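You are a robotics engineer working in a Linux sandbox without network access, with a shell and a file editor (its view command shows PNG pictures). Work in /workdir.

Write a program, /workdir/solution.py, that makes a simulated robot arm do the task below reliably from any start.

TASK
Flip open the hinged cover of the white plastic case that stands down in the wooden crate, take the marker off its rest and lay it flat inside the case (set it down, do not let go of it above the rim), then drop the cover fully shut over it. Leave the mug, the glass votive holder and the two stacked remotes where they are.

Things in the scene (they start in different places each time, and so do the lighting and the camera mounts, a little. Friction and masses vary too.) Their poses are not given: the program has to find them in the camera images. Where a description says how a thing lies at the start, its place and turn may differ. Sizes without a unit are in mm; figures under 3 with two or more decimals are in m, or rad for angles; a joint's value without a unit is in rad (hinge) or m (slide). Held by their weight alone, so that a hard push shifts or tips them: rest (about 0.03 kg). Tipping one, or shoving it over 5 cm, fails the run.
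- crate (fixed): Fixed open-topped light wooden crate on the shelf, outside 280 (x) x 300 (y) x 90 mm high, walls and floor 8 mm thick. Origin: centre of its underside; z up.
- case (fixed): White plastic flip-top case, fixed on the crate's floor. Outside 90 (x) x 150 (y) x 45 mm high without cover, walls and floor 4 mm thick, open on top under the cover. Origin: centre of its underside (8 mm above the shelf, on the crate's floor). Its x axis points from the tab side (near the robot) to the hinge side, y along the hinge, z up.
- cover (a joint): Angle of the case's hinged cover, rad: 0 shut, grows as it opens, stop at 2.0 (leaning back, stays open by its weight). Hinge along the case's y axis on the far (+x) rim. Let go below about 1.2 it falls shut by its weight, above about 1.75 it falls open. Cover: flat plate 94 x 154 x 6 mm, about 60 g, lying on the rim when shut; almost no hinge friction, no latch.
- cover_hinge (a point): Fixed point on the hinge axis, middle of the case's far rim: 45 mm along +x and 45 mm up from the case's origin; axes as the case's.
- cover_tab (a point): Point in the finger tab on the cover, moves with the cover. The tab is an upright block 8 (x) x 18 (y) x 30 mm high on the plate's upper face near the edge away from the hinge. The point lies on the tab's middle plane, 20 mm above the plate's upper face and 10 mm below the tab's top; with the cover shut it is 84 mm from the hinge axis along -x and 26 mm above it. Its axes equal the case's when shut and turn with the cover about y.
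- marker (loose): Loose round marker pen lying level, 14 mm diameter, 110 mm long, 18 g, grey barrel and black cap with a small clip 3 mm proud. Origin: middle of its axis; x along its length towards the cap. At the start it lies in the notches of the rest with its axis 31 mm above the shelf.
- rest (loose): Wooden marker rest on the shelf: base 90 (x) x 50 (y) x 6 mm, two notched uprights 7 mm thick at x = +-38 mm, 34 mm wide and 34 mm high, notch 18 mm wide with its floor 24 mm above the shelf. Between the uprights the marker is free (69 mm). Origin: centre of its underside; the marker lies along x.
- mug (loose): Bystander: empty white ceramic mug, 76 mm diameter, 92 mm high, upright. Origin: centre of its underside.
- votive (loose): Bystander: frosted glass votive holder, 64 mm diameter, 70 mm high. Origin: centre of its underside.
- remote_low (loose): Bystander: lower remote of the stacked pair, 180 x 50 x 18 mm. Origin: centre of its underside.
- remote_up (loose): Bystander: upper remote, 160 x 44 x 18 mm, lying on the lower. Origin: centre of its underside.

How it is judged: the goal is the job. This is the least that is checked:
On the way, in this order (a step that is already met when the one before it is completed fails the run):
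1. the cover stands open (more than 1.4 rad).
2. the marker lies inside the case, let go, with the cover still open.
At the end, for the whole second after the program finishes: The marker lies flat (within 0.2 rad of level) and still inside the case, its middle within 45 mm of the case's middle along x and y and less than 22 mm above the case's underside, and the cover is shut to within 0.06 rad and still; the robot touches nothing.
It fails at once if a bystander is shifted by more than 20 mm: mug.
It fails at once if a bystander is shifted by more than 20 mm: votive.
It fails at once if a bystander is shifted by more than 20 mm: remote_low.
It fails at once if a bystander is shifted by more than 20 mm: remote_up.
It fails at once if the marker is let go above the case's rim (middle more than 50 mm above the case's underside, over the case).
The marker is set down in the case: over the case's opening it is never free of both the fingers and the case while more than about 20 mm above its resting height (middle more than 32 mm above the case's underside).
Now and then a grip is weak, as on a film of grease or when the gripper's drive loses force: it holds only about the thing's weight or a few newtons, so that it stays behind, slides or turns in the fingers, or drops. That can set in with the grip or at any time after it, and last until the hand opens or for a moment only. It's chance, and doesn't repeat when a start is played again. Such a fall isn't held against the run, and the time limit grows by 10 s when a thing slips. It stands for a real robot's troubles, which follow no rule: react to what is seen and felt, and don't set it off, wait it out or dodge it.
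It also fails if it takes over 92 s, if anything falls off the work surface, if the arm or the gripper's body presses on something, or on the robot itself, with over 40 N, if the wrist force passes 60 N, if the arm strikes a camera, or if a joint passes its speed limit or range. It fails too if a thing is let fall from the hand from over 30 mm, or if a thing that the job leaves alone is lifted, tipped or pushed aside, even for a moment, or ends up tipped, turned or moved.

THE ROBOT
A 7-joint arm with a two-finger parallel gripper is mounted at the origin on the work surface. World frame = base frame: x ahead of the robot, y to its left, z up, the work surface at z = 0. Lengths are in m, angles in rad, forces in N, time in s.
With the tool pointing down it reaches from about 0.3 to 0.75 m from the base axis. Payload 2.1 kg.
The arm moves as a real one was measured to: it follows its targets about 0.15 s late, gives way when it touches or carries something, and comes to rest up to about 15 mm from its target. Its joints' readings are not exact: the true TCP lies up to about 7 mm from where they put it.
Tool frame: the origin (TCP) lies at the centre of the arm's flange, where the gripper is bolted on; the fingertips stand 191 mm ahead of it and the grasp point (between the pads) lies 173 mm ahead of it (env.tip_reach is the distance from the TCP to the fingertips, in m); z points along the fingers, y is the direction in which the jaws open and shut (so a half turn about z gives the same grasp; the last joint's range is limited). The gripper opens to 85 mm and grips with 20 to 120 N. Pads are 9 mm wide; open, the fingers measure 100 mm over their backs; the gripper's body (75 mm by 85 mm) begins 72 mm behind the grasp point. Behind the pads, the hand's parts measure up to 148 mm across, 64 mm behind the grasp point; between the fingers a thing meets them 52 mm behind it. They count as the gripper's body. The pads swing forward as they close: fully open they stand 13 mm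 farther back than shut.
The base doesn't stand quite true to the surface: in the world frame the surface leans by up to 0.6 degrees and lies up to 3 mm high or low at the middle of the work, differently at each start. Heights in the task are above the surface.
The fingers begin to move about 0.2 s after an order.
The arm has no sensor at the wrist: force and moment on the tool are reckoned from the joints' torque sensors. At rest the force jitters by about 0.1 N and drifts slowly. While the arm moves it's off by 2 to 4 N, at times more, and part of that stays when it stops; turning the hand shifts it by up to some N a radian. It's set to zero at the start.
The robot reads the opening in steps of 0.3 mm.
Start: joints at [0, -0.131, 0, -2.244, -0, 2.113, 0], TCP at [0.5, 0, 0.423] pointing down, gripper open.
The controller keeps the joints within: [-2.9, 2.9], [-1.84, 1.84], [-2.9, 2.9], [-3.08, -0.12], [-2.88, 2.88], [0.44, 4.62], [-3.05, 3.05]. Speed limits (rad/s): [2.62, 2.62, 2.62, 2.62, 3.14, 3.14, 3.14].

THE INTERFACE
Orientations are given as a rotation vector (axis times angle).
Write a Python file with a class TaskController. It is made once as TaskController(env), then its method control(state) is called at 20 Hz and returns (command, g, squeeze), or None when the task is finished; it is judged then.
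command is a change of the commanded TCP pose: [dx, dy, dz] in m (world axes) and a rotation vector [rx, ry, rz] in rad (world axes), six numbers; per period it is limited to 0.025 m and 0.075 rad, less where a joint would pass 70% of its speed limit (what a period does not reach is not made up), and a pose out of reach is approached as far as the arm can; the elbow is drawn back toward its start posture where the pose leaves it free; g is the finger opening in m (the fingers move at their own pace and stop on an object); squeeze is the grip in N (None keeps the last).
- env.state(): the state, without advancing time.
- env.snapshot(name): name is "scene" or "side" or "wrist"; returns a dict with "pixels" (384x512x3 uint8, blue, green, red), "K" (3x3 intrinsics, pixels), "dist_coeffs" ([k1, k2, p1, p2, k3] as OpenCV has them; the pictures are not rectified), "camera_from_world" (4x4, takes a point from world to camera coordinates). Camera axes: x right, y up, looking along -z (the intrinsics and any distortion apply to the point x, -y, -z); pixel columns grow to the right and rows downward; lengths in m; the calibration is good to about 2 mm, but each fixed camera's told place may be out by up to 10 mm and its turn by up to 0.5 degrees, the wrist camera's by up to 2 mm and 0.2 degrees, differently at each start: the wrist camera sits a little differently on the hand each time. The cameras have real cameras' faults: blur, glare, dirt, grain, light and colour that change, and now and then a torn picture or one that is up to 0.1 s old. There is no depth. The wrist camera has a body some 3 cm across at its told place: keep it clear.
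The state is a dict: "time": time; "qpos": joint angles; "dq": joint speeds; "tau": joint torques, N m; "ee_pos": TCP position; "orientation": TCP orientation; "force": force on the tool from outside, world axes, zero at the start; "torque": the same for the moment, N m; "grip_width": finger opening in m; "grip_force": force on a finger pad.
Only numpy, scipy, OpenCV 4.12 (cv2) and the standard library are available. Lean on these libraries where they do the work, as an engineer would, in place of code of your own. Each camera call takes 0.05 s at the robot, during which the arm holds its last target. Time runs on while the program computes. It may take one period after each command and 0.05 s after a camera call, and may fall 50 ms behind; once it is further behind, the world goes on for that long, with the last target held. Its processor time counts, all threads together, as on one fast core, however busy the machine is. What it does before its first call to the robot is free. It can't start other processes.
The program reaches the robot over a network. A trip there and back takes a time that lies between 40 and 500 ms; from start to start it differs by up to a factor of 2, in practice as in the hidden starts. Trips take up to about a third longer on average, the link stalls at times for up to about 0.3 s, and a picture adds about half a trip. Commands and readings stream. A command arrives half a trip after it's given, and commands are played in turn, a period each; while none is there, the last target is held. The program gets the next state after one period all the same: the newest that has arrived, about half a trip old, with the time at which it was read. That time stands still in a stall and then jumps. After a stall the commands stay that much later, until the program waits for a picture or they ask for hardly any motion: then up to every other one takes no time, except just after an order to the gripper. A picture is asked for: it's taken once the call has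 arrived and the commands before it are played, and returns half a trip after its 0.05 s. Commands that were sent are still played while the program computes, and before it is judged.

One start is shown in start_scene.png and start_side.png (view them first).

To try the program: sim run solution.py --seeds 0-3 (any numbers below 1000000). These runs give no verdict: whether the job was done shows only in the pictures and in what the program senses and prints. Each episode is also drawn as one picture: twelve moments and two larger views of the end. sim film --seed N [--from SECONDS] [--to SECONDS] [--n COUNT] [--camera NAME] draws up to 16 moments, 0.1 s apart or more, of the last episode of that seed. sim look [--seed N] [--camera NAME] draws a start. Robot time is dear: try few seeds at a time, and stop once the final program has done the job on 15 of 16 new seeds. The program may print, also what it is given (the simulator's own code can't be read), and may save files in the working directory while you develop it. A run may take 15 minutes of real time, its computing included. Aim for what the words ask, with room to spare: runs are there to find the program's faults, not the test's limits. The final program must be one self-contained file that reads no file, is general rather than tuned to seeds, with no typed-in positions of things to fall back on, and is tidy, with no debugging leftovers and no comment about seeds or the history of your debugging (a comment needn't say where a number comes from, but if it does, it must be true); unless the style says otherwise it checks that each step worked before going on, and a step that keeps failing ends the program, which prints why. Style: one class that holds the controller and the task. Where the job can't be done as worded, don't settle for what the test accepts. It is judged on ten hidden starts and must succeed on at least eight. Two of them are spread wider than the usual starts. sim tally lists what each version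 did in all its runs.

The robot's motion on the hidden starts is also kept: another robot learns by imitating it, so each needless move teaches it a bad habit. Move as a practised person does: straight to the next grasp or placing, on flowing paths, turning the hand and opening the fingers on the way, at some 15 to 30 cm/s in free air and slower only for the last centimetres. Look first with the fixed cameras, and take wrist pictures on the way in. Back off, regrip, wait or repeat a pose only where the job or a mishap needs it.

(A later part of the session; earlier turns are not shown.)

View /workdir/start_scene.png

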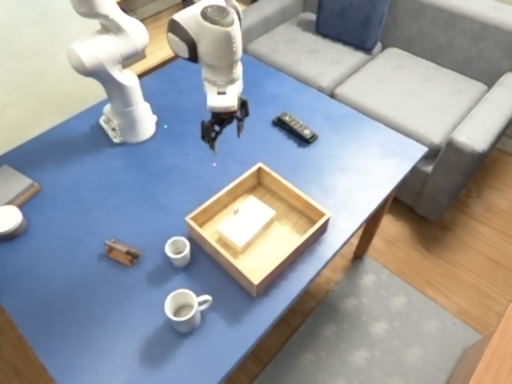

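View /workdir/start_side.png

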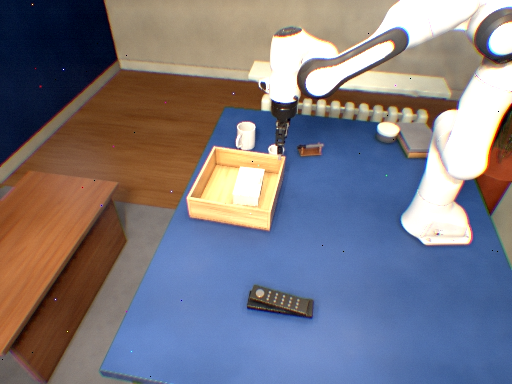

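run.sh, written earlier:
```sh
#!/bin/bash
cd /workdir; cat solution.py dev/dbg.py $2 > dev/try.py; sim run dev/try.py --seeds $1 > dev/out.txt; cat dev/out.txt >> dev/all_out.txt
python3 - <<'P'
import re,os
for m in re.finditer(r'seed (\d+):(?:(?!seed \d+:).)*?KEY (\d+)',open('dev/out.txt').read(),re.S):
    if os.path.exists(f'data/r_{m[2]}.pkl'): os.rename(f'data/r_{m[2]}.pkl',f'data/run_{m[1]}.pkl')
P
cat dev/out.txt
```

```bash
cd /workdir && cat -n solution.py | sed -n 1,430p
```

```bash
cd /workdir && cat -n solution.py | sed -n 430,900p
```

```bash
cd /workdir && cat dev/sv.py; cat dev/run.sh; cat dev/dbg.py; ls dev data | head -200
```

```text
     1	"""Open the case's cover, lay the marker in the case, and shut the cover again.
     2	
     3	The fixed cameras give rough places; a wrist picture on the way in gives each grasp. The cover is
     4	swung by its tab, pinched from the sides so that it pivots between the pads of an upright hand.
     5	
     6	Poses of things are [x, y, z, yaw], the marker's with a pitch added. Poses of the hand are
     7	[x, y, z, yaw, pitch, roll] of the point between the fingertips, with all angles zero when the hand
     8	points straight down as at the start.
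     9	"""
    10	from itertools import product
    11	from types import SimpleNamespace
    12	
    13	import cv2
    14	import numpy as np
    15	from scipy.ndimage import gaussian_filter1d, map_coordinates
    16	from scipy.optimize import least_squares
    17	from scipy.spatial.transform import Rotation
    18	
    19	PERIOD = 0.05
    20	DOWN = Rotation.from_rotvec([np.pi, 0, 0])
    21	UP = np.array([0, 0, 1.0, 0, 0, 0])
    22	
    23	# The things. Pairs are half sizes along x and y; heights are above the work surface.
    24	CRATE, CRATE_TOP, CRATE_WALL = np.array([0.140, 0.150]), 0.090, 0.008
    25	CASE, CASE_TOP, CASE_FLOOR, CASE_WALL = np.array([0.045, 0.075]), 0.053, 0.012, 0.004
    26	COVER, COVER_TOP, COVER_STOP = np.array([0.047, 0.077]), 0.059, 2.0
    27	HINGE = np.array([0.045, 0, CASE_TOP - COVER_TOP])    # from the middle of the shut cover's top
    28	TAB, TAB_WIDTH = np.array([-0.084, 0, 0.026]), 0.018  # from the hinge
    29	MARKER_HALF, MARKER_RADIUS, MARKER_ON_REST = 0.055, 0.007, 0.031
    30	
    31	# Boxes by two opposite corners: the cover's plate and tab from the hinge, the rest's base and uprights.
    32	COVER_BOXES = [((-0.092, -0.077, 0), (0.002, 0.077, 0.006)), ((-0.088, -0.009, 0), (-0.080, 0.009, 0.036))]
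    33	REST_BOXES = [((-0.045, -0.025, 0), (0.045, 0.025, 0.006))] + [
    34	    ((x - 0.0035, y0, 0), (x + 0.0035, y1, top)) for x in (-0.038, 0.038)
    35	    for y0, y1, top in ((-0.017, -0.009, 0.034), (-0.009, 0.009, 0.024), (0.009, 0.017, 0.034))]
    36	
    37	# The arm: link length, offset and twist per joint, and faults measured in trial moves.
    38	LINKS = np.array([[0, 0, 0, 0.0825, -0.0825, 0, 0.088], [0.333, 0, 0.316, 0, 0.384, 0, 0],
    39	                  np.array([0, -1, 1, 1, -1, 1, 1]) * np.pi / 2]).T
    40	JOINT_DRAG = np.array([0.0007, 0.0012, 0.0, 0.0017, 0.007, 0.0057, 0.0135])  # rad lost to friction
    41	JOINT_LAG = np.array([-0.06, 0.01, -0.04, 0.0, 0.07, 0.05, -0.015])          # s behind the others
    42	WRIST_LEAN = np.array([0.0245, 0.015, -0.02])  # true turn of the hand against its reading, x radial
    43	CAMERA_SETBACK = 0.0034                        # the wrist camera sees things this much too far down
    44	
    45	# One finger's outline: height above the tip, inner and outer side beyond the pad's face, half depth.
    46	FINGER = np.array([[0.000, 0.000, 0.008, 0.005],
    47	                   [0.036, 0.000, 0.012, 0.008],
    48	                   [0.052, -0.004, 0.022, 0.012],
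    49	                   [0.072, -0.008, 0.034, 0.015]])
    50	
    51	SPEED, TURN_RATE = 0.30, 1.35           # peak values in free air
    52	TAB_DEPTH, MARKER_DEPTH = 0.010, 0.008  # how far the tips reach past the point they grip
    53	WIDE_JAWS, TAB_JAWS, CASE_JAWS = 0.085, 0.040, 0.026
    54	OPEN_ANGLE, DROP_ANGLE = 1.93, 0.16     # where the cover is let go
    55	OVER_WALLS, OVER_COVER = 0.125, 0.165   # heights of the tips that clear the crate, the open cover
    56	TRIES = 4
    57	
    58	
    59	def turn(yaw):
    60	    c, s = np.cos(yaw), np.sin(yaw)
    61	    return np.array([[c, -s, 0], [s, c, 0], [0, 0, 1]])
    62	
    63	
    64	def swing(angle):
    65	    """The cover's turn about its hinge, in the case's frame."""
    66	    return Rotation.from_rotvec([0, angle, 0]).as_matrix()
    67	
    68	
    69	def place(pose, points):
    70	    """Points given in a thing's frame, in the world."""
    71	    return np.asarray(points, float) @ turn(pose[3]).T + pose[:3]
    72	
    73	
    74	def block(hx, hy, z0, z1):
    75	    return np.array([[x, y, z] for x in (-hx, hx) for y in (-hy, hy) for z in (z0, z1)])
    76	
    77	
    78	def nearest_half_turn(yaw, to):
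    79	    return to + (yaw - to + np.pi / 2) % np.pi - np.pi / 2
    80	
    81	
    82	def attitude(hand):
    83	    return Rotation.from_euler("ZYX", hand[3:])
    84	
    85	
    86	def ease(u):
    87	    """Progress of a move: speeds up smoothly, cruises, slows down; peak rate 1.5."""
    88	    u = min(max(u, 0.0), 1.0)
    89	    if u > 0.5:
    90	        return 1 - ease(1 - u)
    91	    return 0.75 * (u - np.sin(3 * np.pi * u) / (3 * np.pi)) if u < 1 / 3 else 1.5 * u - 0.25
    92	
    93	
    94	class TaskController:
    95	    def __init__(self, env):
    96	        cv2.setNumThreads(1)
    97	        self.env = env
    98	        self.state = env.state()
    99	        self.clock = self.state["time"]
   100	        self.plan = self.hand()       # where the hand should be now
   101	        self.goal = self.plan.copy()  # where it will be once the running moves are over
   102	        self.moves = []
   103	        self.bias = np.zeros(6)       # added to the plan to cancel the arm's standing error
   104	        self.free = True              # the bias is learnt only while the hand touches nothing
   105	        self.rates = np.zeros(7)      # the joint speeds that the plan asks for
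   106	        self.drag = np.zeros(7)       # which way each joint last moved, from -1 to 1
   107	        self.aims = [(self.clock - 1, self.plan.copy())]  # recent times with plan plus bias
   108	        self.target = self.plan.copy()                    # the pose last commanded
   109	        self.jaws, self.squeeze = WIDE_JAWS, 20.0
   110	        self.crate = self.case = self.marker = self.rest = self.view = None
   111	        self.overhang = 0.0           # of the gripped marker's middle, along the hand's x
   112	        self.steps = self.task()
   113	
   114	    def control(self, state):
   115	        self.state = state
   116	        self.clock = max(self.clock + PERIOD, state["time"])
   117	        try:
   118	            next(self.steps)
   119	        except StopIteration:
   120	            return None
   121	        except RuntimeError as why:
   122	            print(f"Stopped: {why}.")
   123	            return None
   124	        return self.next_command(), self.jaws, self.squeeze
   125	
   126	    # ------------------------------------------------------------------ the task
   127	
   128	    def task(self):
   129	        if not any(self.survey() for _ in range(3)):
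   130	            raise RuntimeError("the crate, the case and the rest are not all to be seen")
   131	        yield from self.open_cover()
   132	        yield from self.stow_marker()
   133	        yield from self.shut_cover()
   134	        print("Done: the marker lies in the shut case.")
   135	
   136	    def open_cover(self):
   137	        self.shift(self.over_tab() - self.goal)
   138	        yield from self.finish(0.15)
   139	        self.case = yield from self.sight(self.find_cover)
   140	        if self.case is None:
   141	            raise RuntimeError("the cover is not to be seen from the wrist")
   142	        self.crate = self.find_crate(self.view)
   143	        for _ in range(TRIES):
   144	            if (yield from self.swing_cover(0.0, OPEN_ANGLE)):
   145	                return
   146	            print("The tab slipped while the cover was being opened.")
   147	            if (yield from self.cover_is_open(self.over_hinge())):
   148	                return
   149	        raise RuntimeError("the cover could not be opened")
   150	
   151	    def stow_marker(self):
   152	        for _ in range(TRIES + 1):
   153	            laid = False
   154	            if not (yield from self.sight_marker()):
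   155	                print("The marker is not where it was expected.")
   156	            elif self.lies_in_case(self.marker):
   157	                return
   158	            elif not ((yield from self.pick_marker()) and (yield from self.lay_marker())):
   159	                print("The marker slipped from the fingers.")
   160	            else:
   161	                laid = True
   162	                yield from self.reach_for_tab(COVER_STOP)  # from there the camera looks into the case
   163	                if (yield from self.sight(lambda view: self.marker_in_case(view) or None)):
   164	                    return
   165	                print("The marker is not seen in the case.")
   166	            if (yield from self.search_marker(laid)):
   167	                return
   168	        raise RuntimeError("the marker could not be laid in the case")
   169	
   170	    def shut_cover(self):
   171	        for _ in range(TRIES):
   172	            held = yield from self.swing_cover(COVER_STOP, DROP_ANGLE)
   173	            if not held:
   174	                print("The tab slipped while the cover was being shut.")
   175	            if not (yield from self.cover_is_open(self.over_tab() if held else self.over_hinge())):
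   176	                return
   177	        raise RuntimeError("the cover could not be shut")
   178	
   179	    def tab_pose(self, angle):
   180	        """The hand's pose that pinches the tab's sides at an angle of the cover."""
   181	        point = place(self.case, HINGE + swing(angle) @ TAB)
   182	        lean = -np.clip((np.hypot(*point[:2]) - 0.71) * 4, 0, 0.25)  # gains reach far from the base
   183	        return np.r_[point - [0, 0, TAB_DEPTH], self.case[3], lean, 0]
   184	
   185	    def over_tab(self):
   186	        return np.r_[place(self.case, [-0.025, 0, 0.07]), self.case[3], 0, 0]
   187	
   188	    def over_hinge(self):
   189	        return np.r_[place(self.case, [0.04, 0, OVER_COVER - COVER_TOP]), self.case[3], 0, 0]
   190	
   191	    def reach_for_tab(self, angle):
   192	        self.travel(self.tab_pose(angle), OVER_COVER if angle > 0 else 0.0, fall_speed=0.15)
   193	        yield from self.finish(-1.0)
   194	        self.jaws = TAB_JAWS
   195	        yield from self.finish(0.0, self.unloaded())
   196	
   197	    def swing_cover(self, start, end):
   198	        """Take the tab at one angle of the cover and let it go at another. True if it held all the way."""
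   199	        grasp = self.tab_pose(start)
   200	        if not np.allclose(self.goal, grasp):
   201	            yield from self.reach_for_tab(start)
   202	        held = np.allclose(self.goal, grasp) and (yield from self.arrive()) and (yield from self.grip(TAB_WIDTH, 20.0))
   203	        if held:
   204	            self.follow(lambda s: self.tab_pose(start + s * (end - start)) - grasp, 1.6)
   205	            held = yield from self.finish(0.1, lambda: self.holds(TAB_WIDTH))
   206	        if held:
   207	            held = yield from self.release(TAB_JAWS, TAB_WIDTH)
   208	        self.free = True
   209	        return held
   210	
   211	    def cover_is_open(self, outlook):
   212	        """Rise to the outlook and see whether the cover stands open (True) or lies shut (False)."""
   213	        self.jaws = TAB_JAWS
   214	        self.travel(outlook)
   215	        yield from self.finish(0.15)
   216	        is_open = yield from self.sight(self.judge_cover)
   217	        if is_open is None:
   218	            raise RuntimeError("the cover is seen neither shut nor open")
   219	        return is_open
   220	
   221	    def sight_marker(self):
   222	        """Go over the marker and find its pose from close by. False if it is not there."""
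   223	        spot = self.marker[:2]
   224	        yaw = nearest_half_turn(self.marker[3], np.clip(self.goal[3], -0.6, 0.6))  # within the last joint's range
   225	        by_cover = np.linalg.norm(spot - place(self.case, HINGE)[:2]) < 0.17
   226	        height = OVER_COVER if by_cover else 0.115
   227	        self.travel(np.r_[spot + 0.012 * turn(yaw)[:2, 0], height, yaw, 0, 0], OVER_COVER)
   228	        yield from self.finish(-0.9)
   229	        self.jaws = 0.06
   230	        yield from self.finish(0.15)
   231	        marker = yield from self.sight(lambda view: self.find_marker(view, self.marker, 0.045, 0.36))
   232	        if marker is None:
   233	            return False
   234	        self.marker = marker
   235	        return True
   236	
   237	    def pick_marker(self):
   238	        stray = self.rest is not None
   239	        if not stray:
   240	            self.rest = self.marker[:4] - [0, 0, MARKER_ON_REST, 0]
   241	        grasp, self.jaws, self.overhang = self.plan_grasp(self.marker)
   242	        speed = 0.1 if stray else 0.15
   243	        if self.gap(grasp[:3], floors=True) < 0.005:
   244	            there = yield from self.touch_down(grasp, 0.0, speed)
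   245	        else:
   246	            self.travel(grasp, fall_speed=speed)
   247	            there = yield from self.arrive()
   248	        held = there and (yield from self.grip(2 * MARKER_RADIUS, 30.0))
   249	        self.free = True
   250	        return held
   251	
   252	    def lay_marker(self):
   253	        """Carry the marker over, set it on the case's floor and let go. False if it is lost on the way."""
   254	        def held():
   255	            return self.holds(2 * MARKER_RADIUS)
   256	        yaw = nearest_half_turn(self.case[3] + np.pi / 2, self.goal[3])
   257	        middle = place(self.case, [0, 0, CASE_FLOOR - COVER_TOP])
   258	        past_cover = ((self.goal[:3] - middle) @ turn(self.case[3]))[0] > 0.02
   259	        down = yield from self.touch_down(np.r_[middle - turn(yaw)[:, 0] * self.overhang, yaw, 0, 0],
   260	                                          OVER_COVER if past_cover else OVER_WALLS, 0.2, held)
   261	        if not held():
   262	            self.free = True
   263	            return False
   264	        if not down:
   265	            raise RuntimeError("something keeps the marker from the case's floor")
   266	        yield from self.release(CASE_JAWS, 2 * MARKER_RADIUS)
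   267	        return True
   268	
   269	    def search_marker(self, laid):
   270	        """Look for a stray marker from above, first where the hand is. True if it lies in the case."""
   271	        here, case = self.hand()[:2], self.case[:2]
   272	        rest = (self.marker if self.rest is None else self.rest)[:2]
   273	        outlooks = [(here, 0.18), (here + 0.6 * (rest - here), 0.24), (case, 0.20), (rest, 0.28)]
   274	        for spot, height in [(case, 0.18)] if laid else outlooks:
   275	            self.travel(np.r_[spot + 0.03 * turn(self.goal[3])[:2, 0], height, self.goal[3], 0, 0])
   276	            yield from self.finish(-0.4)
   277	            self.jaws = WIDE_JAWS
   278	            yield from self.finish(0.35)
   279	            view = self.look("wrist")
   280	            for level, reach in ((0.012, 0.16), (0.04, 0.12)):
   281	                marker = self.find_marker(view, np.r_[spot, self.case[2] - COVER_TOP + level, 0, 0], reach, np.pi / 2)
   282	                if marker is not None:
   283	                    self.marker = marker
   284	                    return self.lies_in_case(marker)
   285	            if np.linalg.norm(spot - case) < 0.11 and self.marker_in_case(view):
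   286	                return True
   287	        if laid or (self.rest is not None and np.linalg.norm(here - case) < 0.03):
   288	            print("The marker is not seen, but it left the fingers inside the case and lies nowhere around.")
   289	            return True
   290	        raise RuntimeError("the marker is nowhere to be seen")
   291	
   292	    def lies_in_case(self, marker):
   293	        ends = (self.marker_axis(marker, [-MARKER_HALF, MARKER_HALF]) - self.case[:3]) @ turn(self.case[3])
   294	        return bool((np.abs(ends[:, :2]) < CASE).all() and (ends[:, 2] + COVER_TOP < CASE_FLOOR + 0.018).all())
   295	
   296	    # ------------------------------------------------------------------ shapes and clearance
   297	
   298	    @staticmethod
   299	    def marker_axis(marker, distances):
   300	        return marker[:3] + np.outer(distances, Rotation.from_euler("ZY", marker[3:5]).apply([1, 0, 0]))
   301	
   302	    @staticmethod
   303	    def hand_parts(width):
   304	        """The corners of convex pieces that make up the hand, z up from the tips of the shut fingers."""
   305	        back = 0.013 * (width / WIDE_JAWS) ** 3
   306	        rings = [[[x, width / 2 + y, z + back] for x in (-depth, depth) for y in (inner, outer)]
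   307	                 for z, inner, outer, depth in FINGER]
   308	        rings.append([[x, y, 0.112] for x in (-0.018, 0.018) for y in (0.0, 0.064 + 0.1 * width)])
   309	        finger = [np.array(a + b) for a, b in zip(rings, rings[1:])]
   310	        return finger + [part * [1, -1, 1] for part in finger]
   311	
   312	    def surface(self, points):
   313	        """The height of the work surface under points, from the heights found at the case and the rest."""
   314	        foot = self.case[:3] - [0, 0, COVER_TOP]
   315	        run = self.rest[:3] - foot
   316	        return foot[2] + run[2] * ((points[..., :2] - foot[:2]) @ run[:2]) / (run[:2] @ run[:2])
   317	
   318	    def gap(self, points, floors):
   319	        """Distance of points from the crate, the open case and the rest, and from the floors if asked."""
   320	        def tray(pose, half, wall, bottom, top):
   321	            hx, hy = half
   322	            walls = [((s * (hx - wall), -hy, bottom), (s * hx, hy, top)) for s in (-1, 1)]
   323	            walls += [((-hx, s * (hy - wall), bottom), (hx, s * hy, top)) for s in (-1, 1)]
   324	            floor = [((-hx, -hy, bottom), (hx, hy, bottom + wall))] if floors else []
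   325	            return pose[:3], turn(pose[3]), walls + floor
   326	        solids = [tray(self.crate, CRATE, CRATE_WALL, -CRATE_TOP, 0.0),
   327	                  tray(self.case, CASE, CASE_WALL, CRATE_WALL - COVER_TOP, CASE_TOP - COVER_TOP),
   328	                  (place(self.case, HINGE), turn(self.case[3]) @ swing(COVER_STOP), COVER_BOXES),
   329	                  (self.rest[:3], turn(self.rest[3]), REST_BOXES)]
   330	        gaps = [points[..., 2] - self.surface(points)] if floors else []
   331	        for origin, R, boxes in solids:
   332	            local = (points - origin) @ R
   333	            for a, b in boxes:
   334	                beyond = np.abs(local - np.add(a, b) / 2) - np.abs(np.subtract(a, b)) / 2
   335	                gaps.append(np.linalg.norm(np.maximum(beyond, 0), axis=-1) + np.minimum(beyond.max(-1), 0))
   336	        return np.min(gaps, 0)
   337	
   338	    def plan_grasp(self, marker):
   339	        """The plainest grasp that leaves room for the hand.
   340	
   341	        Gives the hand's pose, the opening, and the offset of the marker's middle along the hand's x.
   342	        """
   343	        yaw = nearest_half_turn(marker[3], self.goal[3])
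   344	        ahead = np.cos(yaw - marker[3])
   345	        pitch = np.clip(marker[4] * ahead, -0.5, 0.5)
   346	        choices = sorted(product((0.032, 0.026, 0.021), 0.1 * np.arange(-3, 4), 0.012 * np.arange(-3, 4)),
   347	                         key=lambda c: -40 * c[0] + 4 * abs(c[1]) + 20 * abs(c[2]))
   348	        best = (-np.inf, None)
   349	        for jaws, roll, along in choices:
   350	            grasp = np.r_[self.marker_axis(marker, [-along * ahead])[0], yaw, pitch, roll]
   351	            R = attitude(grasp)
   352	            fingers = [np.linspace(part[:4], part[4:], 8).reshape(-1, 3) for part in self.hand_parts(jaws)]
   353	            shell = np.vstack(fingers + [block(0.0375, 0.0425, 0.090, 0.130), block(0.0375, 0.0, 0.090, 0.110)])
   354	            shell = R.apply(shell - [0, 0, 0.004]) + grasp[:3]
   355	            room = self.gap(shell + np.outer([0, 0.01, 0.025, 0.05, 0.08], UP[:3])[:, None], floors=False).min()
   356	            if room > best[0]:
   357	                grasp[:3] -= R.apply([0, 0, MARKER_DEPTH])
   358	                best = (room, (grasp, jaws, along))
   359	            if room > 0.004:
   360	                break
   361	        if best[0] < -0.003:
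   362	            raise RuntimeError("the marker lies too close to a wall for the fingers to get round it")
   363	        return best[1]
   364	
   365	    # ------------------------------------------------------------------ motion
   366	
   367	    @staticmethod
   368	    def lean(position):
   369	        return Rotation.from_rotvec(turn(np.arctan2(position[1], position[0])) @ WRIST_LEAN)
   370	
   371	    def hand(self):
   372	        """The hand's measured pose."""
   373	        tool = self.lean(self.state["ee_pos"]) * Rotation.from_rotvec(self.state["orientation"])
   374	        tips = self.state["ee_pos"] + tool.apply([0, 0, self.env.tip_reach])
   375	        return np.r_[tips, (tool * DOWN.inv()).as_euler("ZYX")]
   376	
   377	    def flange(self, hand):
   378	        """The TCP's position and orientation, as the arm reads them, for a pose of the hand."""
   379	        position = hand[:3] + attitude(hand).apply([0, 0, self.env.tip_reach])
   380	        return position, self.lean(position).inv() * attitude(hand) * DOWN
   381	
   382	    def jacobian(self):
   383	        """The rates of the hand's pose per joint speed."""
   384	        T, frames = np.eye(4), []
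   385	        for (a, d, twist), q in zip(LINKS, self.state["qpos"]):
   386	            ct, st, c, s = np.cos(twist), np.sin(twist), np.cos(q), np.sin(q)
   387	            T = T @ [[c, -s, 0, a], [s * ct, c * ct, -st, -d * st], [s * st, c * st, ct, d * ct], [0, 0, 0, 1]]
   388	            frames.append(T[:3, 2:].T)
   389	        axes, origins = np.transpose(frames, (1, 0, 2))
   390	        hand = self.hand()
   391	        return np.hstack([np.cross(axes, hand[:3] - origins), (axes @ turn(hand[3]))[:, ::-1]]).T
   392	
   393	    def next_command(self):
   394	        """Advance the running moves, which add up and so blend into each other, by one period."""
   395	        for move in self.moves:
   396	            move.time += PERIOD
   397	        self.moves = [m for m in self.moves if m.time < m.duration - 1e-9]
   398	        earlier = self.plan
   399	        self.plan = self.goal + sum(m.path(ease(m.time / m.duration)) - m.path(1.0) for m in self.moves)
   400	        if self.free:
   401	            self.learn_bias()
   402	        self.aims = self.aims[-40:] + [(self.clock, self.plan + self.bias)]
   403	
   404	        # Lead each joint by what it will lose to friction and lag, so that the tips keep to their line.
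   405	        J = self.jacobian()
   406	        joint_step = J.T @ np.linalg.solve(J @ J.T + 1e-4 * np.eye(6), self.plan - earlier)
   407	        self.drag = np.clip(self.drag + np.clip(joint_step / 0.002, -0.5, 0.5), -1, 1)
   408	        self.rates += 0.6 * (joint_step / PERIOD - self.rates)
   409	        lead = J @ (JOINT_DRAG * self.drag + JOINT_LAG * self.rates)
   410	
   411	        step = self.plan + self.bias + lead - self.target
   412	        step /= max(1.0, np.linalg.norm(step[:3]) / 0.02, np.linalg.norm(step[3:]) / 0.073)
   413	        (here, before), (there, after) = self.flange(self.target), self.flange(self.target + step)
   414	        self.target = self.target + step
   415	        return np.r_[there - here, (after * before.inv()).as_rotvec()]
   416	
   417	    def learn_bias(self):
   418	        """Compare the hand with its aim of a lag ago, along the axes on which that aim was steady."""
   419	        times, poses = map(np.array, zip(*self.aims))
   420	        asked = self.state["time"] - np.array([0.45, 0.35, 0.25, 0.12])
   421	        past = poses[np.maximum(np.searchsorted(times, asked) - 1, 0)]
   422	        error = past[1:3].mean(0) - self.hand()
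   423	        error[3:] -= np.clip(error[3:], -0.03, 0.03)  # a small standing turn does no harm
   424	        trust = 1 / (1 + (np.ptp(past, axis=0) / np.repeat([0.004, 0.03], 3)) ** 4)
   425	        self.bias += 0.15 * trust * (error - self.bias)
   426	        self.bias[:3] = np.clip(self.bias[:3], -0.02, 0.02)
   427	
   428	    def follow(self, path, duration, delay=0.0):
   429	        """Add a move; path(s) is its displacement at progress s from 0 to 1."""
   430	        self.moves.append(SimpleNamespace(path=path, duration=duration, time=-delay))
```

```text
   430	        self.moves.append(SimpleNamespace(path=path, duration=duration, time=-delay))
   431	        self.goal = self.goal + path(1.0)
   432	
   433	    @staticmethod
   434	    def time_for(change, speed=SPEED):
   435	        length = np.linalg.norm(change[:3])
   436	        return max(1.5 * length / speed, 1.5 * np.linalg.norm(change[3:]) / TURN_RATE, 2.3 * np.sqrt(length))
   437	
   438	    def shift(self, change, duration=None, delay=0.0):
   439	        self.follow(lambda s: s * change, max(duration or self.time_for(change), PERIOD), delay)
   440	
   441	    def time_left(self):
   442	        return max((m.duration - m.time for m in self.moves), default=0.0)
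   443	
   444	    def travel(self, pose, height=0.0, fall_speed=SPEED):
   445	        """Start a rounded path to pose: up to at least height, across, and down."""
   446	        height = max(height, pose[2], self.goal[2])
   447	        rise, fall = (height - self.goal[2]) * UP, (pose[2] - height) * UP
   448	        across = (pose - self.goal) * (1 - UP)
   449	        wait = 0.55 * self.time_for(rise) if rise[2] > 0.005 else 0.0
   450	        arrival, falling = wait + self.time_for(across), self.time_for(fall, fall_speed)
   451	        self.shift(rise)
   452	        self.shift(across, delay=wait)
   453	        self.shift(fall, falling, max(0.0, arrival - min(0.45, 0.7 * falling)))
   454	
   455	    def finish(self, extra=0.0, fine=None):
   456	        """Play the moves until `extra` seconds after their end. Halts and gives False if fine() fails."""
   457	        for _ in range(round((self.time_left() + extra) / PERIOD)):
   458	            if fine and not fine():
   459	                self.halt()
   460	                return False
   461	            yield
   462	        return True
   463	
   464	    def halt(self):
   465	        self.moves, self.goal = [], self.plan.copy()
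   466	
   467	    def unloaded(self):
   468	        """A test that passes while the force on the hand stays near what it is now."""
   469	        start = self.state["force"].copy()
   470	        return lambda: np.linalg.norm(self.state["force"] - start) < 20.0
   471	
   472	    def arrive(self):
   473	        """Play the moves and wait until the hand has followed. False if it is held up."""
   474	        if not (yield from self.finish(0.0, self.unloaded())):
   475	            return False
   476	        for waited in range(30):
   477	            error = np.abs(self.hand() - self.goal)[:3]
   478	            if error.max() < 0.0035 * (1 + max(0, waited - 6) / 20):
   479	                return True
   480	            yield
   481	        return False
   482	
   483	    def touch_down(self, pose, height, speed, fine=lambda: True):
   484	        """Travel to just over pose and feel the way down to a floor. False if it is not reached."""
   485	        unloaded = self.unloaded()
   486	        self.travel(pose + 0.010 * UP, height, speed)
   487	        if not (yield from self.finish(-0.25, lambda: fine() and unloaded())):
   488	            return False
   489	        self.shift(-0.019 * UP, 1.3)
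   490	        heights, forces = {}, []
   491	        for _ in range(36):
   492	            yield
   493	            above = self.hand()[2] - pose[2]
   494	            heights[self.state["time"]] = above
   495	            forces.append(self.state["force"][2])
   496	            self.free = above > 0.008
   497	            recent = list(heights.values())[-3:]
   498	            stalled = len(recent) == 3 and recent[0] - recent[-1] < 0.0005
   499	            push = forces[-1] - np.median(forces[:8])
   500	            if not (fine() and unloaded()) or (not self.free and push > (2.5 if stalled and above < 0.005 else 8.0)):
   501	                break
   502	        self.halt()
   503	        self.shift((pose[2] + above + 0.0005 - self.goal[2]) * UP, 0.15)
   504	        self.free = False
   505	        return bool(fine() and above < 0.010)
   506	
   507	    def holds(self, width):
   508	        return -0.008 < self.state["grip_width"] - width < 0.005
   509	
   510	    def grip(self, width, squeeze):
   511	        """Close the fingers; True if they come to rest on something of that width."""
   512	        self.jaws, self.squeeze, self.free = 0.0, squeeze, False
   513	        widths = {}
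   514	        for _ in range(40):
   515	            yield
   516	            widths[self.state["time"]] = self.state["grip_width"]
   517	            recent = list(widths.values())[-2:]
   518	            if len(recent) == 2 and np.ptp(recent) < 0.0007 and recent[-1] < width + 0.005:
   519	                break
   520	        return self.holds(width)
   521	
   522	    def release(self, jaws, width):
   523	        """Open the fingers; True if they held a thing of that width until then."""
   524	        self.jaws, held = jaws, True
   525	        for _ in range(40):
   526	            yield
   527	            if self.state["grip_width"] > width + 0.002:
   528	                break
   529	            held = held and self.holds(width)
   530	        self.free = True
   531	        return held
   532	
   533	    # ------------------------------------------------------------------ pictures
   534	
   535	    def look(self, camera):
   536	        shot = self.env.snapshot(camera)
   537	        self.state = self.env.state()
   538	        return self.develop(shot, camera == "wrist")
   539	
   540	    def sight(self, find):
   541	        """What find(view) gives for a wrist picture. While that is None, things get time to settle for another."""
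   542	        for pause in (0, 2, 8, 12):
   543	            for _ in range(pause):
   544	                yield
   545	            self.view = self.look("wrist")
   546	            found = find(self.view)
   547	            if found is not None:
   548	                return found
   549	        return None
   550	
   551	    def develop(self, shot, on_hand):
   552	        """An undistorted picture of standard brightness, with its projection and a mask of what counts."""
   553	        K, pixels = np.asarray(shot["K"], float), shot["pixels"]
   554	        image = cv2.undistort(pixels.astype(np.float32), K, np.asarray(shot["dist_coeffs"], float))
   555	        image /= max(np.percentile(pixels[::4, ::4], 99), 8)
   556	        valid = np.zeros(pixels.shape[:2], np.uint8)
   557	        valid[3:-3, 3:-3] = 1
   558	        pose, hand = np.linalg.inv(shot["camera_from_world"]), self.hand()
   559	        if on_hand:
   560	            flange = self.state["ee_pos"]
   561	            lean = self.lean(flange).as_matrix()
   562	            pose[:3, :3] = lean @ pose[:3, :3]
   563	            pose[:3, 3] = flange + lean @ (pose[:3, 3] - flange) + attitude(hand).apply([0, 0, CAMERA_SETBACK])
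   564	        view = SimpleNamespace(image=image, valid=valid, eye=pose[:3, 3],
   565	                               P=K @ np.diag([1.0, -1, -1]) @ np.linalg.inv(pose)[:3])
   566	        if on_hand:
   567	            for part in self.hand_parts(self.state["grip_width"]) + [block(0.009, 0.04, 0.093, 0.112)]:
   568	                self.hide(valid, view, attitude(hand).apply(part + [0, 0, CAMERA_SETBACK]) + hand[:3])
   569	            view.valid = cv2.erode(valid, np.ones((11, 11), np.uint8))
   570	        return view
   571	
   572	    @staticmethod
   573	    def project(view, points):
   574	        h = points @ view.P[:, :3].T + view.P[:, 3]
   575	        return h[..., :2] / h[..., 2:]
   576	
   577	    def hide(self, mask, view, points):
   578	        cv2.fillConvexPoly(mask, cv2.convexHull(np.round(self.project(view, points)).astype(np.int32)), 0)
   579	
   580	    @staticmethod
   581	    def scan(layers, centre, reach, size, step, yaws, score):
   582	        """Best score and pose of a flat pattern of radius `size`, on the level plane through centre.
   583	
   584	        layers are (view, feature image, mask). score(*boxes) gets one function per layer:
   585	        box(x0, x1, y0, y1) gives, for every place at once, the feature's mean over that rectangle
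   586	        of the pattern's frame and the share of the rectangle that is not masked.
   587	        """
   588	        n, m = int(reach / step), int(size / step) + 1
   589	        stacks = [(view, np.dstack([np.atleast_3d(feature) * mask[..., None], mask]).astype(np.float32))
   590	                  for view, feature, mask in layers]
   591	
   592	        def boxes(view, stack, plane):
   593	            top = cv2.warpPerspective(stack, view.P @ plane, (2 * (n + m),) * 2,
   594	                                      flags=cv2.INTER_LINEAR | cv2.WARP_INVERSE_MAP)
   595	            total, k = cv2.integral(top, sdepth=cv2.CV_32F).transpose(2, 0, 1).copy(), 2 * n + 1
   596	
   597	            def box(*sides):
   598	                a, b, c, d = (m + round(side / step) for side in sides)
   599	                rows = total[:, d:d + k, a:b + k] - total[:, c:c + k, a:b + k]
   600	                sums = rows[..., b - a:] - rows[..., :k]
   601	                return sums[:-1] / (sums[-1] + 0.05), sums[-1] / ((b - a) * (d - c))
   602	            return box
   603	
   604	        best = (-np.inf, None)
   605	        for yaw in yaws:
   606	            R = turn(yaw)
   607	            corner = centre - R @ [1, 1, 0] * (n + m - 0.5) * step
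   608	            plane = np.vstack([np.c_[R[:, :2] * step, corner], [0, 0, 1]])
   609	            scores = score(*(boxes(view, stack, plane) for view, stack in stacks))
   610	            j, i = np.unravel_index(np.argmax(scores), scores.shape)
   611	            if scores[j, i] > best[0]:
   612	                best = (scores[j, i], np.r_[centre + R @ [i - n, j - n, 0] * step, yaw])
   613	        return best
   614	
   615	    @staticmethod
   616	    def outline(half, band, contrast=1.0, fuse=np.mean):
   617	        """Score of a rectangle that is higher in the feature just inside each side than just outside."""
   618	        hx, hy = half
   619	        sides = [((hx - band, hx, -hy, hy), (hx, hx + band, -hy, hy)),
   620	                 ((-hx, band - hx, -hy, hy), (-hx - band, -hx, -hy, hy)),
   621	                 ((-hx, hx, hy - band, hy), (-hx, hx, hy, hy + band)),
   622	                 ((-hx, hx, -hy, band - hy), (-hx, hx, -hy - band, -hy))]
   623	
   624	        def step(box, inner, outer):
   625	            (a, seen_a), (b, seen_b) = box(*inner), box(*outer)
   626	            return np.tanh((a - b)[0] / contrast) * np.minimum(1, 3 * np.minimum(seen_a, seen_b))
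   627	        return lambda *boxes: np.mean([fuse([step(box, *side) for box in boxes], 0) for side in sides], 0)
   628	
   629	    @staticmethod
   630	    def hue(view):
   631	        image = cv2.GaussianBlur(view.image, (0, 0), 1)
   632	        return np.log((image[..., 2] + 0.05) / (image[..., 0] + 0.05))
   633	
   634	    def warmth(self, view):
   635	        """0 for the blue work surface, 1 for wood, whatever the colour of the light."""
   636	        hue = self.hue(view)
   637	        workspace = np.mgrid[0.25:0.75:0.02, -0.45:0.45:0.02, 0:1].reshape(3, -1).T
   638	        seen = map_coordinates(hue, self.project(view, workspace).T[::-1], order=0, cval=np.nan)
   639	        low, high = np.nanpercentile(seen, [35, 93])
   640	        return np.clip((hue - low) / (high - low), 0, 1)
   641	
   642	    @staticmethod
   643	    def whiteness(view):
   644	        return np.minimum(view.image[..., 0], view.image[..., 2])
   645	
   646	    def survey(self):
   647	        """Find the crate, the case and the marker's rest roughly with the fixed cameras; True if all are plain."""
   648	        views = [self.look("scene"), self.look("side")]
   649	        wood = [(view, self.warmth(view), view.valid) for view in views]
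   650	        _, crate = self.scan(wood, np.array([0.55, 0, CRATE_TOP]), 0.4, 0.18, 0.01, np.arange(-0.75, 0.8, 0.125),
   651	                             self.outline(CRATE, 0.03, fuse=np.max))
   652	        crate_score, crate = self.scan(wood, crate[:3], 0.03, 0.17, 0.004, crate[3] + np.arange(-0.09, 0.1, 0.03),
   653	                                       self.outline(CRATE, 0.012, fuse=np.max))
   654	        inside, around = [], []
   655	        for view, warm, valid in wood:
   656	            outside = np.ones_like(valid)
   657	            self.hide(outside, view, place(crate, block(*CRATE, 0, 0)))
   658	            white = self.whiteness(view)
   659	            low, high = np.percentile(white[outside == 0], [30, 97])
   660	            inside.append((view, np.clip((white - low) / (high - low + 1e-6), 0, 1), 1 - outside))
   661	            self.hide(outside, view, place(crate, block(*(CRATE + 0.012), -CRATE_TOP, 0.005)))
   662	            around.append((view, warm, valid * outside))
   663	        case_score, case = self.scan(inside, np.r_[crate[:2], COVER_TOP], 0.09, 0.1, 0.004, np.arange(-1, 1.01, 0.08),
   664	                                     self.outline(COVER, 0.016, fuse=np.max))
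   665	
   666	        def island(box):
   667	            middle, seen = box(-0.045, 0.045, -0.025, 0.025)
   668	            ring = [box(*r)[0] for r in ((0.055, 0.08, -0.05, 0.05), (-0.08, -0.055, -0.05, 0.05),
   669	                                         (-0.06, 0.06, 0.035, 0.06), (-0.06, 0.06, -0.06, -0.035))]
   670	            return np.maximum(0, middle - (np.mean(ring, 0) + np.max(ring, 0)) / 2)[0] * seen
   671	        _, rest = self.scan(around, np.array([0.5, 0, 0.012]), 0.5, 0.085, 0.01, np.arange(-1.5, 1.6, 0.52),
   672	                            lambda scene, side: island(scene) + 0.5 * island(side))
   673	        for layer in around:
   674	            rest_score, rest = self.scan([layer], rest[:3], 0.03, 0.085, 0.003, np.arange(-1.57, 1.57, 0.1), island)
   675	            if rest_score > 0.25:
   676	                break
   677	        self.crate, self.case, self.marker = crate, case, np.r_[rest[:2], MARKER_ON_REST, rest[3], 0]
   678	        return crate_score > 0.15 and case_score > 0.3 and rest_score > 0.25
   679	
   680	    def fit_edges(self, view, feature, pose, edges, spread):
   681	        """Refine a pose on a thing's edges; gives the pose and, per edge, the share of it that agrees.
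   682	
   683	        edges(pose) lists (start, end, inward point) in the world. A one-channel feature is taken
   684	        to be higher inside the thing. spread is the standard deviation of the given pose.
   685	        """
   686	        feature, prior = np.atleast_3d(feature), pose
   687	        counts = [max(1, round(np.linalg.norm(np.diff(self.project(view, np.array(e[:2])), axis=0)) / 12))
   688	                  for e in edges(pose)]
   689	        owner = np.repeat(np.arange(len(counts)), counts)
   690	        share = np.concatenate([(np.arange(n) + 0.5) / n for n in counts])[:, None]
   691	
   692	        def pieces(pose):
   693	            a, b, inward = self.project(view, np.array(edges(pose)))[owner].transpose(1, 0, 2)
   694	            return a + share * (b - a), (b - a) / np.array(counts)[owner, None], inward
   695	
   696	        for window, slack in ((5.0, 2.0), (2.5, 1.2), (1.5, 0.8)):  # pixels
   697	            middle, along, inward = pieces(pose)
   698	            normal = along[:, ::-1] * [1, -1] / np.linalg.norm(along, axis=1, keepdims=True)
   699	            normal *= np.sign(np.sum((inward - middle) * normal, 1, keepdims=True))
   700	            offsets = np.arange(-8, 8.01, 0.25)
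   701	            grid = (middle[:, None, None] + offsets[:, None, None] * normal[:, None, None]
   702	                    + np.linspace(-0.45, 0.45, 9)[:, None] * along[:, None, None]).astype(np.float32)
   703	            flat = grid.reshape(len(middle), -1, 2)
   704	            profile = cv2.remap(feature, flat, None, cv2.INTER_LINEAR).reshape(*grid.shape[:3], -1).mean(2)
   705	            seen = cv2.remap(view.valid, flat, None, cv2.INTER_NEAREST).reshape(grid.shape[:3])[:, 24:41].all((1, 2))
   706	            slope = 4 * gaussian_filter1d(profile, 3, axis=1, order=1)
   707	            slope = slope[..., 0] if feature.shape[2] == 1 else np.linalg.norm(slope, axis=2)
   708	            peaks = (slope >= np.roll(slope, 1, 1)) & (slope > np.roll(slope, -1, 1))
   709	            merit = slope * peaks * np.exp(-0.5 * (offsets / window) ** 2)
   710	            found = middle + offsets[merit.argmax(1), None] * normal
   711	            used = seen & (merit.max(1) > 0.008)
   712	
   713	            def misfit(pose):
   714	                return np.sum((pieces(pose)[0] - found) * normal, 1)
   715	
   716	            def residuals(pose):
   717	                miss = misfit(pose)[used] / slack
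   718	                return np.r_[np.sign(miss) * np.sqrt(np.log1p(miss ** 2)) * slack / 0.6, (pose - prior) / spread]
   719	            pose = least_squares(residuals, pose, x_scale=0.001, method="lm", max_nfev=40).x
   720	        agrees = used & (np.abs(misfit(pose)) < 1.2)
   721	        return pose, np.bincount(owner, agrees) / counts
   722	
   723	    def find_cover(self, view):
   724	        """The pose of the middle of the shut cover's top from a wrist picture, or None."""
   725	        white = self.whiteness(view)
   726	        _, pose = self.scan([(view, white, view.valid)], self.case[:3], 0.044, 0.09, 0.002,
   727	                            self.case[3] + np.arange(-0.16, 0.17, 0.04), self.outline(COVER, 0.006, 0.25))
   728	        corners = block(*COVER, 0, 0)[[0, 2, 6, 4]]
   729	        sides = np.array([[0.96 * a + 0.04 * b, 0.04 * a + 0.96 * b, [0, 0, 0]]
   730	                          for a, b in zip(corners, np.roll(corners, -1, 0))])
   731	        pose, agree = self.fit_edges(view, white, pose, lambda pose: place(pose, sides), [0.01, 0.01, 0.005, 0.1])
   732	        return pose if agree.mean() > 0.4 and np.sort(agree)[1] > 0.25 else None
   733	
   734	    def find_crate(self, view):
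   735	        """The crate's pose made finer with a wrist picture taken over it."""
   736	        centre = np.r_[self.crate[:2], self.case[2] - COVER_TOP + CRATE_TOP]
   737	        return self.scan([(view, self.hue(view), view.valid)], centre, 0.04, 0.16, 0.002,
   738	                         self.crate[3] + np.arange(-0.08, 0.09, 0.02), self.outline(CRATE, 0.006, 0.5))[1]
   739	
   740	    def judge_cover(self, view):
   741	        """True if the cover stands open, False if it lies shut, None if the picture does not tell."""
   742	        def on_plate(feature, angle, near, far):
   743	            plate = np.mgrid[-far:-near:0.001, -0.07:0.07:0.002, 0:1].reshape(3, -1).T
   744	            pixels = self.project(view, place(self.case, HINGE + plate @ swing(angle).T)).T[::-1]
   745	            return map_coordinates(feature, pixels, order=0)[map_coordinates(view.valid, pixels, order=0) > 0]
   746	        pose = self.find_cover(view)
   747	        if pose is not None and np.abs(pose - self.case)[:3].max() < 0.005:
   748	            white = cv2.GaussianBlur(self.whiteness(view), (0, 0), 1.5)
   749	            texture = np.hypot(*np.gradient(white)) / (white + 0.05)
   750	            if np.mean(on_plate(texture, 0.0, 0.004, 0.044) > 0.05) < 0.05:  # a bare plate, not the case's inside
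   751	                return False
   752	        hue = self.hue(view)
   753	        case, behind = on_plate(hue, 0.0, 0.03, 0.085), on_plate(hue, COVER_STOP, 0.03, 0.085)
   754	        if min(len(case), len(behind)) > 300 and np.mean(np.abs(behind - np.median(case)) < 0.25) > 0.7:
   755	            return True
   756	        return None
   757	
   758	    @staticmethod
   759	    def tones(view):
   760	        """Log brightness and hue, with the veil of any glare taken off."""
   761	        clear = np.maximum(view.image - 0.7 * np.percentile(view.image[::4, ::4], 3), 0)
   762	        blue, green, red = np.log(clear + 0.04).transpose(2, 0, 1)
   763	        return np.dstack([(blue + green + red) / 3, red - blue])
   764	
   765	    @staticmethod
   766	    def marker_on_colour(box):
   767	        """Score of a dark cap and an even grey barrel against a coloured or brighter ground."""
   768	        doubt, seen, parts = 0, 1, []
   769	        for x0, x1, beyond in ((0.024, 0.052, [0.058]), (-0.006, 0.018, []),
   770	                               (-0.030, -0.006, []), (-0.052, -0.030, [-0.064])):
   771	            (left, left_seen), (right, right_seen) = box(x0, x1, 0, 0.006), box(x0, x1, -0.006, 0)
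   772	            part = (left + right) / 2
   773	            ground = [box(x0, x1, 0.008, 0.014)[0], box(x0, x1, -0.014, -0.008)[0]]
   774	            for other in ground + [box(x, x + 0.006, -0.004, 0.004)[0] for x in beyond]:
   775	                brighter, tint = other - part
   776	                doubt += 0.35 * np.exp(-np.abs(tint) / 0.25 - np.maximum(brighter, 0) / 0.6)
   777	            doubt += 0.4 * np.abs(left[1] - right[1]) + 0.5 * np.maximum(np.abs(part[1]) - 0.15, 0)
   778	            doubt += 0.1 * np.abs(ground[0][1] - ground[1][1])
   779	            seen = np.minimum(seen, (left_seen + right_seen) / 2 + 0.1)
   780	            parts.append(part)
   781	        cap, neck, middle, tail = parts
   782	        doubt += np.exp(np.minimum((cap[0] - neck[0]) / 0.3, 1)) + 0.3 * np.maximum(cap[0] - tail[0], 0)
   783	        for part in (neck, tail):
   784	            doubt += 0.25 * np.abs(part[0] - middle[0]) + np.abs(part[1] - middle[1])
   785	        return np.exp(-doubt / 2) * seen
   786	
   787	    @staticmethod
   788	    def marker_on_white(box):
   789	        """Score of a dark cap on a dim streak: in the case the barrel merges with its own shadow."""
   790	        def darker(x0, x1, near, far):
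   791	            (inside, _), _ = box(x0, x1, -0.004, 0.004)
   792	            return np.minimum(box(x0, x1, near, far)[0][0], box(x0, x1, -far, -near)[0][0]) - inside
   793	        (cap, _), seen = box(0.024, 0.052, -0.004, 0.004)
   794	        (neck, _), neck_seen = box(0.004, 0.018, -0.004, 0.004)
   795	        cues = [neck - cap, darker(0.024, 0.052, 0.008, 0.018), darker(-0.045, 0.018, 0.012, 0.020) + 0.1]
   796	        return np.cbrt(np.prod(np.tanh(np.maximum(cues, 0) / 0.3), 0)) * np.minimum(seen, neck_seen)
   797	
   798	    def marker_in_case(self, view):
   799	        """Whether the marker is seen on the case's floor. It must be plainer by the walls, where shadows mimic it."""
   800	        outside = np.ones_like(view.valid)
   801	        self.hide(outside, view, place(self.case, block(*CASE, CASE_TOP - COVER_TOP, CASE_TOP - COVER_TOP)))
   802	        middle = place(self.case, [0, 0, CASE_FLOOR + MARKER_RADIUS - COVER_TOP])
   803	
   804	        def weighted(box):
   805	            scores = self.marker_on_white(box)
   806	            offset = 0.002 * np.abs(np.arange(len(scores)) - len(scores) // 2)
   807	            return scores * np.outer(np.where(offset < 0.021, 1, 0.57), offset < 0.017)
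   808	        score, _ = self.scan([(view, self.tones(view), view.valid * (1 - outside))], middle, 0.033, 0.06, 0.002,
   809	                             self.both_ways(self.case[3] + np.pi / 2, 0.36), weighted)
   810	        return bool(score > 0.5)
   811	
   812	    @staticmethod
   813	    def both_ways(yaw, turning):
   814	        return yaw + np.add.outer([0, np.pi], np.arange(-turning, turning + 0.01, 0.12)).ravel()
   815	
   816	    def find_marker(self, view, guess, reach, turning):
   817	        """The marker's pose, within reach and turning of the guess, from a wrist picture; or None."""
   818	        on_rest = self.rest is None
   819	        if on_rest:
   820	            guess = np.r_[guess[:2], self.case[2] - COVER_TOP + MARKER_ON_REST, guess[3], 0]
   821	        rays = self.marker_axis(guess, [-MARKER_HALF, MARKER_HALF]) - view.eye
   822	        rays /= -rays[:, 2:]
   823	        lookalike = view.eye + rays.mean(0) * 2 * MARKER_HALF / np.linalg.norm(rays[1] - rays[0])  # were it level
   824	        score, pose = self.scan([(view, self.tones(view), view.valid)], lookalike, reach, 0.066, 0.002,
   825	                                self.both_ways(guess[3], turning), self.marker_on_colour)
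   826	
   827	        def edges(pose):
   828	            eye = (view.eye - pose[:3]) @ turn(pose[3])
   829	            up = eye * [0, MARKER_RADIUS, MARKER_RADIUS] / np.hypot(*eye[1:])
   830	            axis = np.array([MARKER_HALF, 0, 0])
   831	            side = np.cross(up, [1, 0, 0])
   832	            lines = [[s * side - 0.9 * axis, s * side + 0.9 * axis] for s in (-1, 1)]
   833	            for end in (-axis, axis):
   834	                rim = end + up * (-0.95 if eye[0] / end[0] > 1 else 0.95)  # the end's outermost point
   835	                lines += [[rim - 0.4 * side, rim + 0.4 * side]] * 3
   836	            return place(pose, [line + [np.zeros(3)] for line in lines])
   837	        spread = [0.003, 0.003, 0.004 if on_rest else 0.012, 0.06]
   838	        pose, agree = self.fit_edges(view, np.sqrt(view.image), pose, edges, spread)
   839	        least_score, least_edge = (0.38, 0.5) if on_rest else (0.47, 0.3)
   840	        if score < least_score or agree[:2].min() < least_edge:
   841	            return None
   842	        return np.r_[pose, 0] if on_rest else self.resting_pose(view, pose)
   843	
   844	    def resting_pose(self, view, pose):
   845	        """Of all poses that look like the given level one, the one best propped up on both halves."""
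   846	        rays = place(pose, [[-MARKER_HALF, 0, 0], [MARKER_HALF, 0, 0]]) - view.eye
   847	        levels = np.mgrid[-0.005:0.12:0.0015, -0.005:0.12:0.0015].reshape(2, -1).T
   848	        ends = view.eye + rays * ((levels - view.eye[2]) / rays[:, 2])[..., None]
   849	        misfit = np.abs(np.linalg.norm(ends[:, 1] - ends[:, 0], axis=1) - 2 * MARKER_HALF)
   850	        ends, misfit = ends[misfit < 0.008], misfit[misfit < 0.008]
   851	        if not len(ends):
   852	            return None
   853	        gaps = self.gap(np.linspace(ends[:, 0], ends[:, 1], 22), floors=True) - MARKER_RADIUS
   854	        slope = np.abs(ends[:, 1, 2] - ends[:, 0, 2])
   855	        cost = np.abs(gaps[:11].min(0)) + np.abs(gaps[11:].min(0)) + misfit + 0.1 * slope
   856	        tail, cap = ends[np.argmin(cost)]
   857	        x, y, z = cap - tail
   858	        return np.r_[(tail + cap) / 2, np.arctan2(y, x), -np.arctan2(z, np.hypot(x, y))]
```

```text
import sys,glob,re; sys.path.insert(0,'dev')
from ov import *
from multiprocessing import Pool
np.set_printoptions(precision=3,suppress=True,linewidth=200)
st0=pickle.load(open('data/p1.pkl','rb'))[0][0][0]
class E2:
    tip_reach=.1914
    def __init__(s,d): s.d=d
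    def state(s): return st0
    def snapshot(s,n): return s.d[n]
def job(f):
    c=TaskController(E2(pickle.load(open(f'data/start_{f}.pkl','rb')))); sc=[]; o=c.scan
    def spy(*a): r=o(*a); sc.append(r[0]); return r
    c.scan=spy; ok=c.survey(); v=c.look('scene'); im=(255*np.clip(v.image,0,1)).astype(np.uint8)
    for p,h in((c.crate,CRATE),(c.case,COVER),(c.marker,(.055,.02))):
        cv2.polylines(im,[np.round(c.project(v,place(p,block(*h,0,0)[[0,2,6,4]]))).astype(np.int32)],True,(0,255,0),1)
    im=cv2.resize(im[100:,60:400],None,fx=.55,fy=.55,interpolation=cv2.INTER_AREA); cv2.putText(im,'%d %.2f'%(f,sc[-1]),(2,150),0,.45,(0,255,255))
    return im,(f,ok,np.array(sc),c.crate,c.case,c.marker)
if __name__=='__main__':
    F=sorted(int(re.findall(r'\d+',p)[0]) for p in glob.glob('data/start_*.pkl'))
    with Pool(4) as P: R=P.map(job,F)
    sheet([r[0] for r in R],10); pickle.dump([r[1] for r in R],open('data/sv.pkl','wb'))
    print('not ok',[r[1][0] for r in R if not r[1][1]]); S=np.array([r[1][2][[1,2,-1]] for r in R]); print('min',S.min(0),np.sort(S[:,2])[:12])
    for k in(3,4,5): A=np.array([r[1][k][[0,1,3]] for r in R]); print(A.min(0),A.max(0))
#!/bin/bash
cd /workdir; cat solution.py dev/dbg.py $2 > dev/try.py; sim run dev/try.py --seeds $1 > dev/out.txt; cat dev/out.txt >> dev/all_out.txt
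python3 - <<'P'
import re,os
for m in re.finditer(r'seed (\d+):(?:(?!seed \d+:).)*?KEY (\d+)',open('dev/out.txt').read(),re.S):
    if os.path.exists(f'data/r_{m[2]}.pkl'): os.rename(f'data/r_{m[2]}.pkl',f'data/run_{m[1]}.pkl')
P
cat dev/out.txt


import pickle as _pk
_Base = TaskController
class TaskController(_Base):
    def __init__(s, env):
        s._log=[]; s._shots=[]; s._ev=[]; s._key=None
        np.set_printoptions(precision=4,suppress=True,linewidth=200)
        super().__init__(env)
    def develop(s, shot, w):
        if s._key is None: s._key='%08d'%(abs(shot['camera_from_world'][0,3])*1e8%1e8); print('KEY',s._key)
        s._shots.append((shot,s.state,w)); return super().develop(shot,w)
    def control(s, st):
        r=super().control(st)
        s._log.append((st,s.plan.copy(),s.bias.copy(),s.hand(),s.jaws,s.target.copy()))
        if r is None or (st['time']>85 and len(s._log)%20==0):
            _pk.dump(dict(log=s._log,shots=s._shots,ev=s._ev,crate=s.crate,case=s.case,rest=s.rest),open('/workdir/data/r_%s.pkl'%s._key,'wb'))
        return r
def _wrap(name):
    import inspect
    f=getattr(_Base,name,None)
    if f is None: return
    def note(s,a,r):
        s._ev.append((name,s.state['time'],len(s._shots)-1,[x for x in a if isinstance(x,(float,int,np.ndarray))],r))
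        ex=''
        if name in('arrive','grip'): ex=((s.hand()-s.goal)[:3]@turn(s.goal[3])*1000).round(1)
        if name in('marker_in_case','survey','find_cover','find_marker','judge_cover'): ex=getattr(s,'info','')
        if name=='touch_down': ex=(s.hand()-a[0])[:3]*1000
        if name in('grip','release'): ex=(ex,round(s.state['grip_width'],4))
        print('%.2f'%s.state['time'],name,r,ex)
    if inspect.isgeneratorfunction(f):
        def g(s,*a,**k):
            r=yield from f(s,*a,**k); note(s,a,r); return r
    else:
        def g(s,*a,**k):
            r=f(s,*a,**k); note(s,a,r); return r
    setattr(TaskController,name,g)
for _n in('survey','find_cover','find_marker','arrive','judge_cover','grip','release','touch_down','search_marker','plan_grasp','lies_in_case','marker_in_case'): _wrap(_n)
data:
full_0.pkl
full_1.pkl
keys.txt
keys2.txt
p1.pkl
probe_2.pkl
probe_3.pkl
probe_4.pkl
probe_5.pkl
probe_6.pkl
probe_7.pkl
run_0.pkl
run_1.pkl
run_10.pkl
run_11.pkl
run_12.pkl
run_13.pkl
run_14.pkl
run_15.pkl
run_16.pkl
run_17.pkl
run_18.pkl
run_19.pkl
run_2.pkl
run_20.pkl
run_21.pkl
run_22.pkl
run_23.pkl
run_3.pkl
run_4.pkl
run_5.pkl
run_6.pkl
run_7.pkl
run_8.pkl
run_9.pkl
set
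start_0.pkl
start_1.pkl
start_10.pkl
start_1000.pkl
start_1001.pkl
start_1002.pkl
start_1003.pkl
start_1004.pkl
start_1005.pkl
start_1006.pkl
start_1007.pkl
start_11.pkl
start_12.pkl
start_13.pkl
start_14.pkl
start_15.pkl
start_16.pkl
start_17.pkl
start_18.pkl
start_19.pkl
start_2.pkl
start_20.pkl
start_21.pkl
start_22.pkl
start_23.pkl
start_24.pkl
start_25.pkl
start_26.pkl
start_27.pkl
start_28.pkl
start_29.pkl
start_3.pkl
start_30.pkl
start_31.pkl
start_32.pkl
start_33.pkl
start_34.pkl
start_35.pkl
start_36.pkl
start_37.pkl
start_38.pkl
start_39.pkl
start_4.pkl
start_40.pkl
start_41.pkl
start_42.pkl
start_43.pkl
start_44.pkl
start_45.pkl
start_46.pkl
start_47.pkl
start_48.pkl
start_49.pkl
start_5.pkl
start_50.pkl
start_51.pkl
start_52.pkl
start_53.pkl
start_54.pkl
start_55.pkl
start_56.pkl
start_57.pkl
start_58.pkl
start_59.pkl
start_6.pkl
start_60.pkl
start_61.pkl
start_62.pkl
start_63.pkl
start_64.pkl
start_65.pkl
start_66.pkl
start_67.pkl
start_68.pkl
start_69.pkl
start_7.pkl
start_70.pkl
start_71.pkl
start_72.pkl
start_73.pkl
start_74.pkl
start_75.pkl
start_76.pkl
start_77.pkl
start_78.pkl
start_79.pkl
start_8.pkl
start_9.pkl
sv.pkl

dev:
a1.py
a2.py
a3.py
all_out.txt
dbg.py
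det.py
det2.py
det3.py
drop.py
fit.py
fit2.py
inj.py
mk.py
out.txt
ov.py
plot.py
probe1.py
probe2.py
probe3.py
probe4.py
probe5.py
probe6.py
rec.py
run.sh
sv.py
t1.py
t2.py
t3.py
t4.py
tabslip.py
try.py
vis.py
z.py
```

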